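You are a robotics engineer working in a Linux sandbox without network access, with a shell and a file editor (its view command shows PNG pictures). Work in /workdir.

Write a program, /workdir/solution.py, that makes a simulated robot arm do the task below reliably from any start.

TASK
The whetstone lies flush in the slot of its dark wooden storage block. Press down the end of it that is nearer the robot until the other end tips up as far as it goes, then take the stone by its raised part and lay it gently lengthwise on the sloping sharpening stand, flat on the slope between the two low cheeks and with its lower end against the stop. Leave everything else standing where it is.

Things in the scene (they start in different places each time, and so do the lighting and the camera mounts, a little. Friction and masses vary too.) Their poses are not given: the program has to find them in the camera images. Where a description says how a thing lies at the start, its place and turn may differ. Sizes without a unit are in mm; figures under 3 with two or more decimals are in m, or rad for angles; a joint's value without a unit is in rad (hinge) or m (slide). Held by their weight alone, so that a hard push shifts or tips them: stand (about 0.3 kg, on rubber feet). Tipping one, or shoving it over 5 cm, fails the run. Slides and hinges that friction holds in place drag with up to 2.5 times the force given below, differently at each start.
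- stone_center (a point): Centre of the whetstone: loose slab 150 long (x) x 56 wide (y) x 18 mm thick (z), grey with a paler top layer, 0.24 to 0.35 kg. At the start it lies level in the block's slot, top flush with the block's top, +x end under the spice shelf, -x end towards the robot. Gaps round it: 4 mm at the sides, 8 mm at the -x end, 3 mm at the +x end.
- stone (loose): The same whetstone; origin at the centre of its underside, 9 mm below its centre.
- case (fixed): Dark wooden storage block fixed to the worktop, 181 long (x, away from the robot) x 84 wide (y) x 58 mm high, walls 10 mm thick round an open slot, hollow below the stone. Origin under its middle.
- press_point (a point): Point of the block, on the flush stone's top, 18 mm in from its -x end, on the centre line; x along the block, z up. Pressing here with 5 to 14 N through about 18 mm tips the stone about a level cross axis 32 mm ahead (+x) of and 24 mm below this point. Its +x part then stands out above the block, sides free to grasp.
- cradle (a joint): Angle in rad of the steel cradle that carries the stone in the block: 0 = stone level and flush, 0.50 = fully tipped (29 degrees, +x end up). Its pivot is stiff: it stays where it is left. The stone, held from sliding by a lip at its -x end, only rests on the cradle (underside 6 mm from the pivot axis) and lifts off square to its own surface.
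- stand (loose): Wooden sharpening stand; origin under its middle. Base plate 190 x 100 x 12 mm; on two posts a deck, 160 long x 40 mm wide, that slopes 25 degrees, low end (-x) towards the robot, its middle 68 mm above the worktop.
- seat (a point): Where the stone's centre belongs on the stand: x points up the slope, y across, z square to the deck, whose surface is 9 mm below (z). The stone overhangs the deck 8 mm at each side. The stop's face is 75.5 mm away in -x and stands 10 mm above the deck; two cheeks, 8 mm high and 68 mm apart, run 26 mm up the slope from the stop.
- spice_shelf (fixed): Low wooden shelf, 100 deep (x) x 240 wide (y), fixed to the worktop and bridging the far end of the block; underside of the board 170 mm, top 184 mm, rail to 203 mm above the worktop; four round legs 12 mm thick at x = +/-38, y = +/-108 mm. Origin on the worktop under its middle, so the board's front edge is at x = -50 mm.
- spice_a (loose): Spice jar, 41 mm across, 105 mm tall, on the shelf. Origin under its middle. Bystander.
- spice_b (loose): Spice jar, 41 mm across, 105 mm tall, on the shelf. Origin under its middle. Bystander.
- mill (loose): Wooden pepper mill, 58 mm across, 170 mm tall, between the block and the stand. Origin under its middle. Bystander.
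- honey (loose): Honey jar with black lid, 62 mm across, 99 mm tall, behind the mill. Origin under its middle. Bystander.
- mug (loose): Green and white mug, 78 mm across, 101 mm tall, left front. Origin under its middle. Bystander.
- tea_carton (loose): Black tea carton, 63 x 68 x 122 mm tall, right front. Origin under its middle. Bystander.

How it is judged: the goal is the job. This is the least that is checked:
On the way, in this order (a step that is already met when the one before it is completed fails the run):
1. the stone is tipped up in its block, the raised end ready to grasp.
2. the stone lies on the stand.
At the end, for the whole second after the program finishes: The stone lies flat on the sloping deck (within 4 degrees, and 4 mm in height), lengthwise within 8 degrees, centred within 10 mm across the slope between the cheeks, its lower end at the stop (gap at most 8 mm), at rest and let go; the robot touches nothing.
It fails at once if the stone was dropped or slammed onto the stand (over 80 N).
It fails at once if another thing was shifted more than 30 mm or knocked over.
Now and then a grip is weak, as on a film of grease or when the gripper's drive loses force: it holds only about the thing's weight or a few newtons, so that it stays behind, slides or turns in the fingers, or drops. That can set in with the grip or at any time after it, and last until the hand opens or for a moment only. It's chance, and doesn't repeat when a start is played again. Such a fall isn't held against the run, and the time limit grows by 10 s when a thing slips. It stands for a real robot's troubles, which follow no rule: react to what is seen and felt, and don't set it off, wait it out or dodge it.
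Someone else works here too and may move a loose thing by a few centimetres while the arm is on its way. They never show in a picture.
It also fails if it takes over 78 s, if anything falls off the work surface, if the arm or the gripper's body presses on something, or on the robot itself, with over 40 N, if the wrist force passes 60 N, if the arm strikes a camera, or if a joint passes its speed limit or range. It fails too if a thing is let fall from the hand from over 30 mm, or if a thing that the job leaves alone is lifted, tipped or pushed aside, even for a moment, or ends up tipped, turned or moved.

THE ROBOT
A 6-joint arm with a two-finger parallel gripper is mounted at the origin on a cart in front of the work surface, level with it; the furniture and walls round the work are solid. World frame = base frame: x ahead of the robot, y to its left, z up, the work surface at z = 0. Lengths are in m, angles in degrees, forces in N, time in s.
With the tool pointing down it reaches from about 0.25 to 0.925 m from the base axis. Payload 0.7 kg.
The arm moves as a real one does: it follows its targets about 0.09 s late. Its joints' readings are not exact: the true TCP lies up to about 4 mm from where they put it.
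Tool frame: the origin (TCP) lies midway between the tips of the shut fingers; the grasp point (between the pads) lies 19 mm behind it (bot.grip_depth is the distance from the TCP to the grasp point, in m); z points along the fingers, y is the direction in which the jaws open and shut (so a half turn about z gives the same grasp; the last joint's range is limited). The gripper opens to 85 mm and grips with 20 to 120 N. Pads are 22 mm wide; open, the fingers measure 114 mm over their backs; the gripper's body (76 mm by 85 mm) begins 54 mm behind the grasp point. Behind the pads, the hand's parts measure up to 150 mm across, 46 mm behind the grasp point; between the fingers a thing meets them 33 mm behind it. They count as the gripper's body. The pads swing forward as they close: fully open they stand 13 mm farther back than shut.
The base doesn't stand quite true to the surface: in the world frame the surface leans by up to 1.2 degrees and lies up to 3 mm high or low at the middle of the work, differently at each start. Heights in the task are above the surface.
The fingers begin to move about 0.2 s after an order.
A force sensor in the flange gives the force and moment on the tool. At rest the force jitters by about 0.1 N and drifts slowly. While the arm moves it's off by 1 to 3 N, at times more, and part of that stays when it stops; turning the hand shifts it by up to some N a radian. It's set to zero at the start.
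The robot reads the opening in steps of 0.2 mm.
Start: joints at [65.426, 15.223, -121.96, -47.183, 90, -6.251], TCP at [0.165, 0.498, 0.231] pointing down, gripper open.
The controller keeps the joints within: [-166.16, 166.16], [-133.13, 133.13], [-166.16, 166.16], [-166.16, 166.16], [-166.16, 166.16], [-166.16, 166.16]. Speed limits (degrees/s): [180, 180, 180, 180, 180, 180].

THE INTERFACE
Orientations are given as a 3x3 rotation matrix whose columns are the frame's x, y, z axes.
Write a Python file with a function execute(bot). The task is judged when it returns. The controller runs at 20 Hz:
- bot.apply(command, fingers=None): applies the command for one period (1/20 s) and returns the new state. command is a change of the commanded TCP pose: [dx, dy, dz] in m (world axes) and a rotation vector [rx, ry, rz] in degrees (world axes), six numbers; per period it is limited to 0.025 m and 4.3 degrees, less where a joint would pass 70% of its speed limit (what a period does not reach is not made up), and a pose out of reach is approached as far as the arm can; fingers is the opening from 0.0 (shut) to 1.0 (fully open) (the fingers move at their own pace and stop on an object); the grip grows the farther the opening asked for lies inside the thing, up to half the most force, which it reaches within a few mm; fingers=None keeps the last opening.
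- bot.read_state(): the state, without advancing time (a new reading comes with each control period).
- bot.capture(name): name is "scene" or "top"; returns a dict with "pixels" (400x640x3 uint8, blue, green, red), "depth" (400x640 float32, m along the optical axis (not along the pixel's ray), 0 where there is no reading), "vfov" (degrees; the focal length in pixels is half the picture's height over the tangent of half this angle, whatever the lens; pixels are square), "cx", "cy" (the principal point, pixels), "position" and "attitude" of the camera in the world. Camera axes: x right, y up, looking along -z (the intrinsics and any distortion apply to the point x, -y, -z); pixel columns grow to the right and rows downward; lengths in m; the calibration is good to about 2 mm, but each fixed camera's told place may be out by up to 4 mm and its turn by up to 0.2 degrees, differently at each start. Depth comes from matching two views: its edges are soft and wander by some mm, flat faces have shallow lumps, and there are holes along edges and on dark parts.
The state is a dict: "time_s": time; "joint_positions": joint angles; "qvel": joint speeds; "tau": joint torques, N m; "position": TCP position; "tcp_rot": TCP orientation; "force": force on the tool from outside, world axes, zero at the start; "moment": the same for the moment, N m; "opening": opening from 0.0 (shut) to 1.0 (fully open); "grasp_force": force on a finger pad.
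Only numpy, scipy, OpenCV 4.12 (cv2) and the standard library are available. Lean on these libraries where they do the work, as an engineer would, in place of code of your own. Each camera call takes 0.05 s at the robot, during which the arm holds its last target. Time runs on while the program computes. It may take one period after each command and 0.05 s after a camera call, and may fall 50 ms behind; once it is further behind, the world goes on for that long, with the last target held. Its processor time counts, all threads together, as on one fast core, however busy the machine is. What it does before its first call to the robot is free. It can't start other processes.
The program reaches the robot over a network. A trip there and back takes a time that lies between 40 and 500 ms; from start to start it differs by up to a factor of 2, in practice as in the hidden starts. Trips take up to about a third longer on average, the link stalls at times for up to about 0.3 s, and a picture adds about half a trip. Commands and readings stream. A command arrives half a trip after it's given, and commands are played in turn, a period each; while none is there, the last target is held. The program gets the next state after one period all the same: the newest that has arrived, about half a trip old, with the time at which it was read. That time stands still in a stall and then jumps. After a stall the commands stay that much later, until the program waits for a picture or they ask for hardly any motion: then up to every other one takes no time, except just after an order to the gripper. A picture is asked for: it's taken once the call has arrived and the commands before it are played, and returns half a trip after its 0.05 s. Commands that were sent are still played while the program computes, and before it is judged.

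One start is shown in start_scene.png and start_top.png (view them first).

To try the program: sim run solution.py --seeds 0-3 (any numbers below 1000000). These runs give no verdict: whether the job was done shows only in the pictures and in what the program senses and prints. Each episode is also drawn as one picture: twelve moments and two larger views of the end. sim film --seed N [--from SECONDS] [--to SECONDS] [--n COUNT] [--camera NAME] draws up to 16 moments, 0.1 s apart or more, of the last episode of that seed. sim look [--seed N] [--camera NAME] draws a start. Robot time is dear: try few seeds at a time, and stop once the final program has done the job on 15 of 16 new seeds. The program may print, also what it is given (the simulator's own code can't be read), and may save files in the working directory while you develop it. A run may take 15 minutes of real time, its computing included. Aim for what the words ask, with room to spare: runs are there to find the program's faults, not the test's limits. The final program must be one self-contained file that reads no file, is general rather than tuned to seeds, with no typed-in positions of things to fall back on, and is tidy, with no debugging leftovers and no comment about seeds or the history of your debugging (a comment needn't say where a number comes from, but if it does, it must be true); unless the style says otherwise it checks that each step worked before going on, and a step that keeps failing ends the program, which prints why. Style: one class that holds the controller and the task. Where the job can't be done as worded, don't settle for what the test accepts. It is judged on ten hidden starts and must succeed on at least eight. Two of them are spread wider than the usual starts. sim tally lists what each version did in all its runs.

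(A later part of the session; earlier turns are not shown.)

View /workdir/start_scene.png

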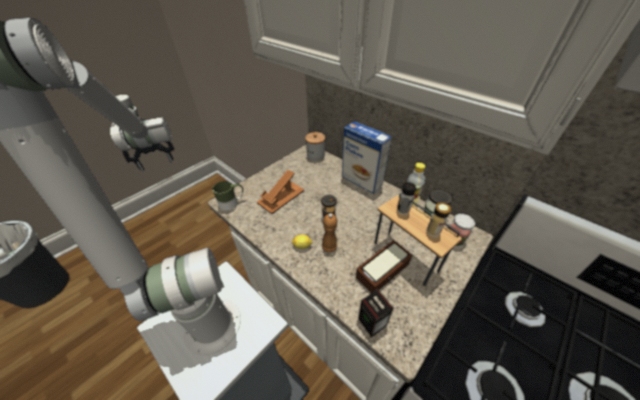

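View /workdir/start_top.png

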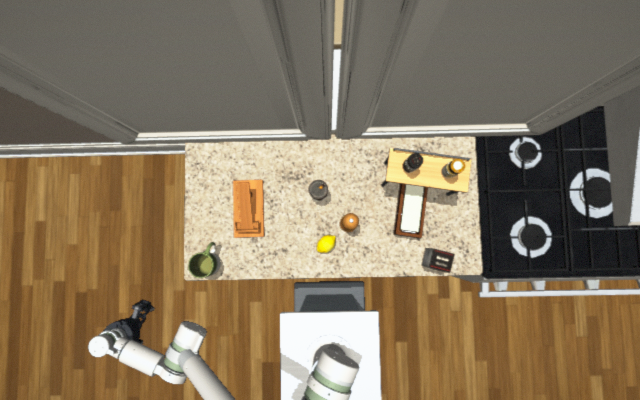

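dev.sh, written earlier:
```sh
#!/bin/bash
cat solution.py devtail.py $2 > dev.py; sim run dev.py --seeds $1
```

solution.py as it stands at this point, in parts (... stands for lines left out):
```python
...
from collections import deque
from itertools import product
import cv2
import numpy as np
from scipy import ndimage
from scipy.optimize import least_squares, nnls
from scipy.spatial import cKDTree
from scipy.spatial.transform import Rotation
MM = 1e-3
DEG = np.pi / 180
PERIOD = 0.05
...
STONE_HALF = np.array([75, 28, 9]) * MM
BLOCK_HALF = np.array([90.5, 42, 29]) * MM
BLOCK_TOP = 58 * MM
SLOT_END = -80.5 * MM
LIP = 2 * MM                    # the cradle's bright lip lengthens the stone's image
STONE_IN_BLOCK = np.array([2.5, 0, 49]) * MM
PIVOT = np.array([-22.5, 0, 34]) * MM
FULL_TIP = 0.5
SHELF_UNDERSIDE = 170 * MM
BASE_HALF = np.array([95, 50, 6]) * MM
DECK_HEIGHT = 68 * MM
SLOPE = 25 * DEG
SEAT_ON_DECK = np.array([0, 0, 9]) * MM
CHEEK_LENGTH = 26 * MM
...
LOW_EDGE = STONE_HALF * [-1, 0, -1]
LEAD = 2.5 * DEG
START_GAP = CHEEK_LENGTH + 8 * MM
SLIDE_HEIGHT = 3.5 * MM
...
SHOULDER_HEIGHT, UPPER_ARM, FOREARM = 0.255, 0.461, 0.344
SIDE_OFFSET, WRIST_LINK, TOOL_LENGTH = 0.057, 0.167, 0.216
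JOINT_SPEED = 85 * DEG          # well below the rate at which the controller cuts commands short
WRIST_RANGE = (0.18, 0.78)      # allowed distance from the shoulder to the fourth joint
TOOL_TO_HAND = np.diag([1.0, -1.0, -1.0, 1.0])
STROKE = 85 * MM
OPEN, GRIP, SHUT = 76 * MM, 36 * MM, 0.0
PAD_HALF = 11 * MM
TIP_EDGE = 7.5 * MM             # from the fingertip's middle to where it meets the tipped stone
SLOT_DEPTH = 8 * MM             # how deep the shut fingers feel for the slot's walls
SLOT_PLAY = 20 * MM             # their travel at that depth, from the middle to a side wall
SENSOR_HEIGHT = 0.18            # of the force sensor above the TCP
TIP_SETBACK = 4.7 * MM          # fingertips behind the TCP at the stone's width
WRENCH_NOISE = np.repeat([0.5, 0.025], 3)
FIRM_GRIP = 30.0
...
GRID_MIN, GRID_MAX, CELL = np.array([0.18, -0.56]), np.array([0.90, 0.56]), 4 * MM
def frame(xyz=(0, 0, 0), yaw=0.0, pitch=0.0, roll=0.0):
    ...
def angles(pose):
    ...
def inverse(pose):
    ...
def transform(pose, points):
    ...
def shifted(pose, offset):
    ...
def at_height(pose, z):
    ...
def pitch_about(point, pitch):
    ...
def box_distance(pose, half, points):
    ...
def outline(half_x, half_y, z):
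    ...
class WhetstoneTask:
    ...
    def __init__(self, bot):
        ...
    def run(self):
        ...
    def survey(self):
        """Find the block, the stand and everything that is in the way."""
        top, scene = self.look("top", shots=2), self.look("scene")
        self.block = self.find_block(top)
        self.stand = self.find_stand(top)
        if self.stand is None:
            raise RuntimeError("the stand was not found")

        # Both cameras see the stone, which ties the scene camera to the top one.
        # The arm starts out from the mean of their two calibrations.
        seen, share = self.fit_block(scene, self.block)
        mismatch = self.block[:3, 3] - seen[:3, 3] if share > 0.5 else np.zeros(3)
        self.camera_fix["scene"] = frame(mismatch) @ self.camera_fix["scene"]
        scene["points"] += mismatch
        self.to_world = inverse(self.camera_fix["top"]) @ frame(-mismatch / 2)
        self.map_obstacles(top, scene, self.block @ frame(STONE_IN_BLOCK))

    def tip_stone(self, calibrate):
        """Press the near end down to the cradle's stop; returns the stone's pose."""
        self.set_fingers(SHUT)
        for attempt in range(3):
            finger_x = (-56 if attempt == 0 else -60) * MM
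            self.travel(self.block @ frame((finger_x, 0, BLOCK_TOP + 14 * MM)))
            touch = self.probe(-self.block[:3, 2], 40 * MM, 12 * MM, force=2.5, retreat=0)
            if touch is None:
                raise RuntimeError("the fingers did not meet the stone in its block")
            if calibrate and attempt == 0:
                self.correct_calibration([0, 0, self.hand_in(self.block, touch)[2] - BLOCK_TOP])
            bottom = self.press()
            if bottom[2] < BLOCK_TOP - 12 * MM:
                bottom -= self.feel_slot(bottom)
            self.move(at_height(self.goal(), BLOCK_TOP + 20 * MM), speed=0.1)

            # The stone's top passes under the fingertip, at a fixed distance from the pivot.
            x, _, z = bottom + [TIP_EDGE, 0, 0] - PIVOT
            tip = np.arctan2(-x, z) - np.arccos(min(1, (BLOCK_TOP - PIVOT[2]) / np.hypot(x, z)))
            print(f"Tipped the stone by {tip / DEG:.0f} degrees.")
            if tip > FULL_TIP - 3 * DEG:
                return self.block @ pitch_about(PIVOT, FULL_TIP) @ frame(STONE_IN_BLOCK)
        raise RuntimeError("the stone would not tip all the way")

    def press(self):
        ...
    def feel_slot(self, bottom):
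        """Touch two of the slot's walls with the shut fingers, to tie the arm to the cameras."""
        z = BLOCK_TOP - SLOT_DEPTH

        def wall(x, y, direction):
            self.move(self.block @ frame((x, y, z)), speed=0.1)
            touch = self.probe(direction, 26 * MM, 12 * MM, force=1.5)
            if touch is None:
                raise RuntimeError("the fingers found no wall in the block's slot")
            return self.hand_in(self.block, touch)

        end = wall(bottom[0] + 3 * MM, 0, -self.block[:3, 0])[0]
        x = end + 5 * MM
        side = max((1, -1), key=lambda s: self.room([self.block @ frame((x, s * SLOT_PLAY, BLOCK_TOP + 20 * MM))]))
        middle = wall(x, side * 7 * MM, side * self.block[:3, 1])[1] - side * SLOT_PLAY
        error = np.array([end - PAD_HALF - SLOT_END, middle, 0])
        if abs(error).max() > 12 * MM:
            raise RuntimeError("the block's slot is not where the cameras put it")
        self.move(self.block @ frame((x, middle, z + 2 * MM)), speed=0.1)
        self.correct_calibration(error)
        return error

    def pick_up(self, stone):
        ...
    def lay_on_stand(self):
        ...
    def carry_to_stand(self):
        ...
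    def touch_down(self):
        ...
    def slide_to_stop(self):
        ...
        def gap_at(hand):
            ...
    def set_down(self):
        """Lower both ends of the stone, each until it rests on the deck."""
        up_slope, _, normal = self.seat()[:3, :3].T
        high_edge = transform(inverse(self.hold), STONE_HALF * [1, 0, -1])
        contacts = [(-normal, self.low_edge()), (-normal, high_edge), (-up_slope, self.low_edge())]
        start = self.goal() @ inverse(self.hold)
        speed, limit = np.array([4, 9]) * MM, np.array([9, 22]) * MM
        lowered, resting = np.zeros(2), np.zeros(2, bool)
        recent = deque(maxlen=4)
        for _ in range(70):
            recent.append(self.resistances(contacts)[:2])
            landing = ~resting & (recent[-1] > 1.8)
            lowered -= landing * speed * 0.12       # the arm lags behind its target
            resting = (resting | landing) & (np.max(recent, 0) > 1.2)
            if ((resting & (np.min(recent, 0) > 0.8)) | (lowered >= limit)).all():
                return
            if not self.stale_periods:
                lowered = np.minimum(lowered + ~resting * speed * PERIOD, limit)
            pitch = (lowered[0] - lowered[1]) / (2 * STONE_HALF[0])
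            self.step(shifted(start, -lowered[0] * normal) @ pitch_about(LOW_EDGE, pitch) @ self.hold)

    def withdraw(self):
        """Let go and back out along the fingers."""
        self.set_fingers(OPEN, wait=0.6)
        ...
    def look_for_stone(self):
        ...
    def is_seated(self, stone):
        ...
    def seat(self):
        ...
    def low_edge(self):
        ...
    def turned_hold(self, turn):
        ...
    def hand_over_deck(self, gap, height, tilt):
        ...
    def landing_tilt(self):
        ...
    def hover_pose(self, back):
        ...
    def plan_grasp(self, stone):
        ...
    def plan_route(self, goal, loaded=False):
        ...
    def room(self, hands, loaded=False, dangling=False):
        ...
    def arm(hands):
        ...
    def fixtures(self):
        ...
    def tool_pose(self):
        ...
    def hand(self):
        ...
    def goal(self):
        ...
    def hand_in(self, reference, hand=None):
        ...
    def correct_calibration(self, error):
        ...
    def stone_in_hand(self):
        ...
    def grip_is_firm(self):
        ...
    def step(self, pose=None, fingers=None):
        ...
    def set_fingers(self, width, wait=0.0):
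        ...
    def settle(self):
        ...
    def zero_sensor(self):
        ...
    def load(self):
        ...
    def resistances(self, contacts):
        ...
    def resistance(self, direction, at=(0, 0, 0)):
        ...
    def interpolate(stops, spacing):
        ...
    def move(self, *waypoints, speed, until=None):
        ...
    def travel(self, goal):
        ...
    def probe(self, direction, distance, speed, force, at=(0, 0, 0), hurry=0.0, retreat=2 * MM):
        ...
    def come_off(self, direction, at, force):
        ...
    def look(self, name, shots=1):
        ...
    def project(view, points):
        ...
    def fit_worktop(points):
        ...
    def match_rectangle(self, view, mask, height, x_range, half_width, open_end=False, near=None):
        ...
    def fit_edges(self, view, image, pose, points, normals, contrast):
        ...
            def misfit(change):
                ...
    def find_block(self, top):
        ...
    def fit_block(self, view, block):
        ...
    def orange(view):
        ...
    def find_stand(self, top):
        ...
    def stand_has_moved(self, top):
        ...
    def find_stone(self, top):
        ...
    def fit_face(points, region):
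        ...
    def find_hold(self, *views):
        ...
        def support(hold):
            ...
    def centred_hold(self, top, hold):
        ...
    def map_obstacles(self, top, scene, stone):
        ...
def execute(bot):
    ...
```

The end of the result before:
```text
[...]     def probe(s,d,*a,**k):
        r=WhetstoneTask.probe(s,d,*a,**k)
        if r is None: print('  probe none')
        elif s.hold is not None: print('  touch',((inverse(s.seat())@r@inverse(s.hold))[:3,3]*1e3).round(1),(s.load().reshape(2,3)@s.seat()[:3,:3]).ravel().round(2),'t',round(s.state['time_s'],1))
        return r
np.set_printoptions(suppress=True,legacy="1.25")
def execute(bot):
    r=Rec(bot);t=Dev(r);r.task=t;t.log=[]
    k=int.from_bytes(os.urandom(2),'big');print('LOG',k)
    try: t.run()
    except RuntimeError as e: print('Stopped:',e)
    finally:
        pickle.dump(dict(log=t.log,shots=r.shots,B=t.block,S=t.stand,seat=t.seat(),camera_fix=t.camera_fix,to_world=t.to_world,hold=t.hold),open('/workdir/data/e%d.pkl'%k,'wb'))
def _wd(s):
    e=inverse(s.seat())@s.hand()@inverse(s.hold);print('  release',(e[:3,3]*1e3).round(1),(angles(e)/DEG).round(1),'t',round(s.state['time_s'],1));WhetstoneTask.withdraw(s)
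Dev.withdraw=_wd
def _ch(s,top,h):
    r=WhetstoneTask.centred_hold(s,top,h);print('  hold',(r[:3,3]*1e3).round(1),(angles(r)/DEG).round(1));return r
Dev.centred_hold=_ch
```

```bash
cd /workdir && sed -n '658,727p;898,930p' solution.py; cat lg.py; sim tally | tail -30
```

```text
    def probe(self, direction, distance, speed, force, at=(0, 0, 0), hurry=0.0, retreat=2 * MM):
        """Advance until `force` is felt at the point `at`; returns the hand's pose then, or None.

        The first `hurry` of the way is covered faster. After a touch the target is
        put `retreat` short of it.
        """
        self.settle()
        self.zero_sensor()
        start, gone = self.goal(), 0.0
        for _ in range(int((distance / speed + 1.5) / PERIOD)):
            reached = (self.hand() - start)[:3, 3] @ direction
            if self.resistance(direction, at) > force or np.linalg.norm(self.load()[:3]) > 8:
                touch = self.hand()
                self.step(shifted(start, (reached - retreat) * direction))
                if retreat > 1 * MM:
                    self.come_off(direction, at, force)
                return touch
            if reached > distance - 2 * MM and gone >= distance:
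                break
            pace = 2.5 * speed if gone < hurry else speed
            if not self.stale_periods and gone - reached < 4 * MM + 0.3 * pace:
                gone = min(gone + pace * PERIOD, distance)
            self.step(shifted(start, gone * direction))
        return None

    def come_off(self, direction, at, force):
        """Wait for a contact to end: friction in the joints delays a small retreat."""
        for count in range(16):
            self.step()
            if count >= 4 and self.resistance(direction, at) < force / 2:
                return

    # ------------------------------------------------------------------ perception

    def look(self, name, shots=1):
        """A camera's view: colour, depth, pose and each pixel's point in the surface frame."""
        pictures = [self.bot.capture(name) for _ in range(shots)]
        first = pictures[0]
        depths = np.array([p["depth"] for p in pictures])
        depth = depths.sum(0) / np.maximum((depths > 0).sum(0), 1)
        focal = depth.shape[0] / 2 / np.tan(first["vfov"] * DEG / 2)
        pose = np.eye(4)
        pose[:3, :3], pose[:3, 3] = first["attitude"] * np.array([1, -1, -1]), first["position"]
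        v, u = np.indices(depth.shape)
        local = np.dstack([(u - first["cx"]) / focal * depth, (v - first["cy"]) / focal * depth, depth])
        if name not in self.camera_fix:
            self.camera_fix[name] = inverse(self.fit_worktop(transform(pose, local[depth > 0])))
        pose = self.camera_fix[name] @ pose
        return {"pose": pose, "focal": focal, "centre": np.array([first["cx"], first["cy"]]), "depth": depth,
                "points": transform(pose, local),
                "colour": np.mean([p["pixels"] for p in pictures], 0, dtype=np.float32)}

    @staticmethod
    def project(view, points):
        """Pixel coordinates and depths of points."""
        local = transform(inverse(view["pose"]), points)
        return local[..., :2] / local[..., 2:] * view["focal"] + view["centre"], local[..., 2]

    @staticmethod
    def fit_worktop(points):
        """The worktop's frame, tilted and lifted from the world's as little as it takes."""
        middle = (GRID_MIN + GRID_MAX) / 2
        points = points[(abs(points - [*middle, 0]) < [0.22, 0.42, 0.025]).all(1)]
        design = np.c_[points[:, :2] - middle, np.ones(len(points))]
        keep = np.ones(len(points), bool)
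        for tolerance in (12, 8, 5, 5):
            plane = np.linalg.lstsq(design[keep], points[keep, 2], rcond=None)[0]
            keep = abs(design @ plane - points[:, 2]) < tolerance * MM
        return frame((*middle, plane[2]), pitch=plane[0], roll=plane[1]) @ frame((*-middle, 0))


    def map_obstacles(self, top, scene, stone):
        """Index everything that stands on or hangs over the worktop, but for the block, stand and stone."""
        modelled = self.fixtures() + [(stone, STONE_HALF)]
        clouds = []
        for view in (top, scene):
            spread = cv2.morphologyEx(view["depth"].astype(np.float32), cv2.MORPH_GRADIENT, np.ones((3, 3), np.uint8))
            points = view["points"][(view["depth"] > 0) & (spread < 22 * MM)]
            points = points[((points > [0.3, GRID_MIN[1], 12 * MM]) & (points < [*GRID_MAX, 0.62])).all(1)]
            clouds.append(points[np.minimum.reduce([box_distance(*box, points) for box in modelled]) > 12 * MM])

        # What is seen from above is solid down to the worktop, or down to the shelf.
        tops = clouds[0][clouds[0][:, 2] < 0.35]
        shelf = cKDTree(tops[tops[:, 2] > SHELF_UNDERSIDE + 9 * MM, :2])
        floor = np.where(shelf.query(tops[:, :2])[0] < 15 * MM, SHELF_UNDERSIDE, 0)
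        for drop in np.arange(0.012, 0.18, 0.012):
            clouds.append((tops - [0, 0, drop])[tops[:, 2] - drop > floor])
        points = np.vstack(clouds)
        voxels = np.floor(points / (6 * MM)).astype(np.int64) @ [1 << 20, 1 << 10, 1]
        self.obstacles = cKDTree(points[np.unique(voxels, return_index=True)[1]])


def execute(bot):
    try:
        WhetstoneTask(bot).run()
    except RuntimeError as failure:
        print(f"Stopped: {failure}.")
import pickle,sys,numpy as np
from solution import *
np.set_printoptions(suppress=True,linewidth=200,precision=1)
d=pickle.load(open('data/e%s.pkl'%sys.argv[1],'rb'));L=d['log']
if len(sys.argv)==2:
    p=None
    for tag,c,t,s in L:
        if tag!=p: print('%.1f'%s['time_s'],tag);p=tag
    sys.exit()
Bi=np.linalg.inv(d[sys.argv[2]]);H=inverse(d['hold']) if sys.argv[2]=='seat' else np.eye(4)
for i,(tag,c,t,s) in enumerate(L):
    if float(sys.argv[4])<=s['time_s']<=float(sys.argv[5]) and i%int(sys.argv[3])==0:
        R=Bi[:3,:3]
        print(tag[-14:],'%.2f'%s['time_s'],(Bi@c@H)[:3,3]*1e3,(Bi@t@H)[:3,3]*1e3,'F',R.dot(s['force']),'M',(R@s['moment']*1e3).round(),'%.1f %.1f'%(s['opening']*85,s['grasp_force']))
version 1, grab.py: 8 runs, on seeds 0-7; peak wrist force 0 N, highest fall 0 mm, largest shift of a thing to be left alone 1 mm
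version 2, exp.py: 1 runs, on seeds 0; peak wrist force 61 N, highest fall 0 mm, largest shift of a thing to be left alone 0 mm
version 3, exp.py: 1 runs, on seeds 0; peak wrist force 18 N, highest fall 0 mm, largest shift of a thing to be left alone 0 mm
version 4, dev.py: 2 runs, on seeds 0-1; peak wrist force 27 N, highest fall 1 mm, largest shift of a thing to be left alone 1 mm
version 5, dev.py: 6 runs, on seeds 2-7; peak wrist force 36 N, highest fall 2 mm, largest shift of a thing to be left alone 1 mm
version 6, dev.py: 8 runs, on seeds 8-15; peak wrist force 33 N, highest fall 3 mm, largest shift of a thing to be left alone 12 mm
version 7, dev.py: 5 runs, on seeds 8-9,12-14; peak wrist force 33 N, highest fall 1 mm, largest shift of a thing to be left alone 1 mm
version 8, dev.py: 12 runs, on seeds 16-27; peak wrist force 38 N, highest fall 1 mm, largest shift of a thing to be left alone 1 mm
version 9, dev.py: 2 runs, on seeds 28-29; peak wrist force 23 N, highest fall 796 mm, largest shift of a thing to be left alone 249 mm
version 10, dev.py: 6 runs, on seeds 28-33; peak wrist force 33 N, highest fall 786 mm, largest shift of a thing to be left alone 244 mm
version 11, dev.py: 4 runs, on seeds 29-32; peak wrist force 34 N, highest fall 0 mm, largest shift of a thing to be left alone 1 mm
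version 12, dev.py: 4 runs, on seeds 29-32; peak wrist force 60 N, highest fall 86 mm, largest shift of a thing to be left alone 1 mm
The program as it stands hasn't run.
```

```bash
cd /workdir && cp solution.py v_prev.py && cat > p.py <<'E'
exec(open('ed.py').read())
rep('''        speed, limit = np.array([4, 9]) * MM, np.array([9, 22]) * MM
        lowered, resting = np.zeros(2), np.zeros(2, bool)
        recent = deque(maxlen=4)
        for _ in range(70):
            recent.append(self.resistances(contacts)[:2])
''','''        limit = np.array([9, 22]) * MM
        lowered, resting = np.zeros(2), np.zeros(2, bool)
        recent = deque(maxlen=4)
        for _ in range(120):
            nearly_flat = lowered[1] - lowered[0] > LEAD * STONE_HALF[0]
            speed = np.array([4, 4 if nearly_flat else 9]) * MM
            recent.append(self.resistances(contacts)[:2])
''')
rep('''            if ((resting & (np.min(recent, 0) > 0.8)) | (lowered >= limit)).all():
                return
''','''            settled = (resting & (np.min(recent, 0) > 0.8)) | (lowered >= limit)
            if settled.all() or (resting.all() and recent[-1].sum() > 7):
                break
''')
rep('''pitch_about(LOW_EDGE, pitch) @ self.hold)

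    def withdraw''','''pitch_about(LOW_EDGE, pitch) @ self.hold)
        # Lying flat, the stone makes a stiff contact: take back the travel that is still under way.
        self.step(shifted(self.goal(), 1 * MM * normal))

    def withdraw''')
rep('''        # The arm starts out from the mean of their two calibrations.
        seen, share = self.fit_block(scene, self.block)
        mismatch = self.block[:3, 3] - seen[:3, 3] if share > 0.5 else np.zeros(3)
''','''        # The arm starts out from a weighted mean of their two calibrations.
        seen, share = self.fit_block(scene, self.block)
        mismatch = self.block[:3, 3] - seen[:3, 3]
        if share < 0.5 or np.linalg.norm(mismatch) > 14 * MM:
            mismatch = np.zeros(3)
''')
rep("frame(-mismatch / 2)","frame(-0.4 * mismatch)")
rep('''        for attempt in range(3):
            finger_x = (-56 if attempt == 0 else -60) * MM
            self.travel(self.block @ frame((finger_x, 0, BLOCK_TOP + 14 * MM)))''','''        for attempt, finger_x in enumerate(np.array([-56, -51, -61]) * MM):
            self.travel(self.block @ frame((finger_x, 0, BLOCK_TOP + 14 * MM)))''')
rep("if abs(error).max() > 12 * MM:","if abs(error).max() > 14 * MM:")
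save()
E
python3 p.py; ./dev.sh 34-37
```

```text
seed 34: ran (33.51 s, 0.53 s of it while the program computed)
  peaks (forces smoothed over 0.04 s; joint_speed as a share of its limit): {'wrist_N': 29.91, 'joint_speed': 0.43}
  printed:
    LOG 54899
      stand (array([511.5, 121.9]), 11.3) t 0.0
      cal [0.  0.  2.9] t 5.3
      cal [-0.9  6.2  0. ] t 11.7
    Tipped the stone by 30 degrees.
      grasp [ 31.   0. -14.] [ 0. -8.  0.] room 1.25 stone [ 457. -222.   59.] [-17.  29.   0.] t 12.2
      stand (array([511.5, 122.2]), 11.1) t 19.1
      hold [ 31.3  -0.7 -13.7] [ 0. -8.  0.]
      touch [34.   0.2  6. ] [ 0.98 -0.19  0.31 -0.   -0.04 -0.  ] t 23.5
      touch [-1.4  0.3  9.9] [ 1.55  0.76  0.27  0.03 -0.31  0.01] t 26.6
      release [ 1.2 -0.5  3.9] [-0.   0.5 -0.1] t 28.5
      stand (array([509.9, 121.8]), 11.3) t 31.5
    The stone's low end is 1.1 mm from the stop and -0.7 mm aside, its middle 0.7 mm above the seat; yaw 0.1, pitch -1.3, roll -1.2 degrees.
    The stone lies on the stand.
seed 35: ran (34.67 s, 0.94 s of it while the program computed)
  peaks (forces smoothed over 0.04 s; joint_speed as a share of its limit): {'wrist_N': 22.97, 'joint_speed': 0.42}; upsets: ['stand was moved 22 mm at 19.5 s']
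  printed:
    LOG 16587
      stand (array([ 503.6, -210.1]), 11.7) t 0.0
      cal [ 0.   0.  -7.9] t 5.2
      cal [-0.4  3.1  0. ] t 11.7
    Tipped the stone by 30 degrees.
      grasp [ 31.   0. -14.] [ 0. -8.  0.] room 1.25 stone [438. 274.  59.] [ 5. 29.  0.] t 12.2
      stand (array([ 506.7, -232.4]), 12.0) t 20.2
      hold [ 31.3   0.9 -13.7] [ 0. -8.  0.]
      touch [34.   0.2  3.4] [ 0.26  0.3  -0.42  0.02  0.    0.  ] t 24.9
      touch [2.4 0.2 7.3] [ 2.01  0.69 -0.03  0.1  -0.38 -0.02] t 27.4
      release [3.4 0.2 1.1] [ 0.   0.7 -0. ] t 28.8
      stand (array([ 505.3, -232.8]), 11.3) t 32.9
    The stone's low end is 0.1 mm from the stop and 2.5 mm aside, its middle -0.8 mm above the seat; yaw 0.2, pitch -1.6, roll 3.6 degrees.
    The stone lies on the stand.
seed 36: ran (35.58 s, 0.46 s of it while the program computed)
  peaks (forces smoothed over 0.04 s; joint_speed as a share of its limit): {'wrist_N': 25.07, 'joint_speed': 0.36}
  printed:
    LOG 46117
      stand (array([480.9,  84.9]), 10.8) t 0.0
      cal [ 0.  0. -1.] t 6.0
      cal [0.6 4.3 0. ] t 13.4
    Tipped the stone by 30 degrees.
      grasp [ 31.   0. -14.] [ 0. -8.  0.] room 1.25 stone [ 461. -308.   59.] [-24.  29.   0.] t 13.9
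      stand (array([480.4,  85.4]), 10.5) t 21.1
      hold [ 31.3   0.8 -13.7] [ 0. -8.  0.]
      touch [34.   0.3  5.6] [-1.58  0.7  -0.26 -0.02 -0.02  0.01] t 25.7
      touch [-1.2  0.3  9.6] [ 2.4   0.47 -0.65  0.03 -0.39  0.01] t 28.8
      release [ 0.1 -0.   3.5] [-0.   0.4 -0.1] t 30.4
      stand (array([478.7,  84.6]), 10.6) t 33.4
    The stone's low end is 1.5 mm from the stop and 1.3 mm aside, its middle 0.6 mm above the seat; yaw -0.0, pitch 0.9, roll 1.8 degrees.
    The stone lies on the stand.
seed 37: ran (35.21 s, 0.72 s of it while the program computed)
  peaks (forces smoothed over 0.04 s; joint_speed as a share of its limit): {'wrist_N': 35.29, 'joint_speed': 0.42}
  printed:
    LOG 4296
      stand (array([ 490.1, -155.5]), -12.4) t 0.0
      cal [ 0.   0.  -9.3] t 5.4
      cal [-4.7  0.9  0. ] t 12.6
    Tipped the stone by 31 degrees.
      grasp [ 31.   0. -14.] [ 0. -8.  0.] room 1.25 stone [445. 245.  59.] [-5. 29. -0.] t 13.1
      stand (array([ 489.6, -155.9]), -12.2) t 20.7
      hold [ 31.3   0.4 -13.7] [ 0. -8.  0.]
      touch [33.9  0.3  3.7] [ 0.62  0.46 -0.57  0.01 -0.02  0.  ] t 25.2
      touch [2.3 0.3 7.6] [ 2.33 -1.02 -0.33  0.02 -0.19 -0.  ] t 27.6
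      release [3.9 0.2 1. ] [ 0.   0.8 -0.1] t 29.5
      stand (array([ 488.7, -155.1]), -12.4) t 33.3
    The stone's low end is 2.0 mm from the stop and -1.8 mm aside, its middle 0.4 mm above the seat; yaw 1.0, pitch 1.8, roll 0.6 degrees.
    The stone lies on the stand.
seed 34 drawn, picture: /workdir/pics/film_63_34.png
seed 35 drawn, picture: /workdir/pics/film_63_35.png
seed 36 drawn, picture: /workdir/pics/film_63_36.png
seed 37 drawn, picture: /workdir/pics/film_63_37.png
4 run
```

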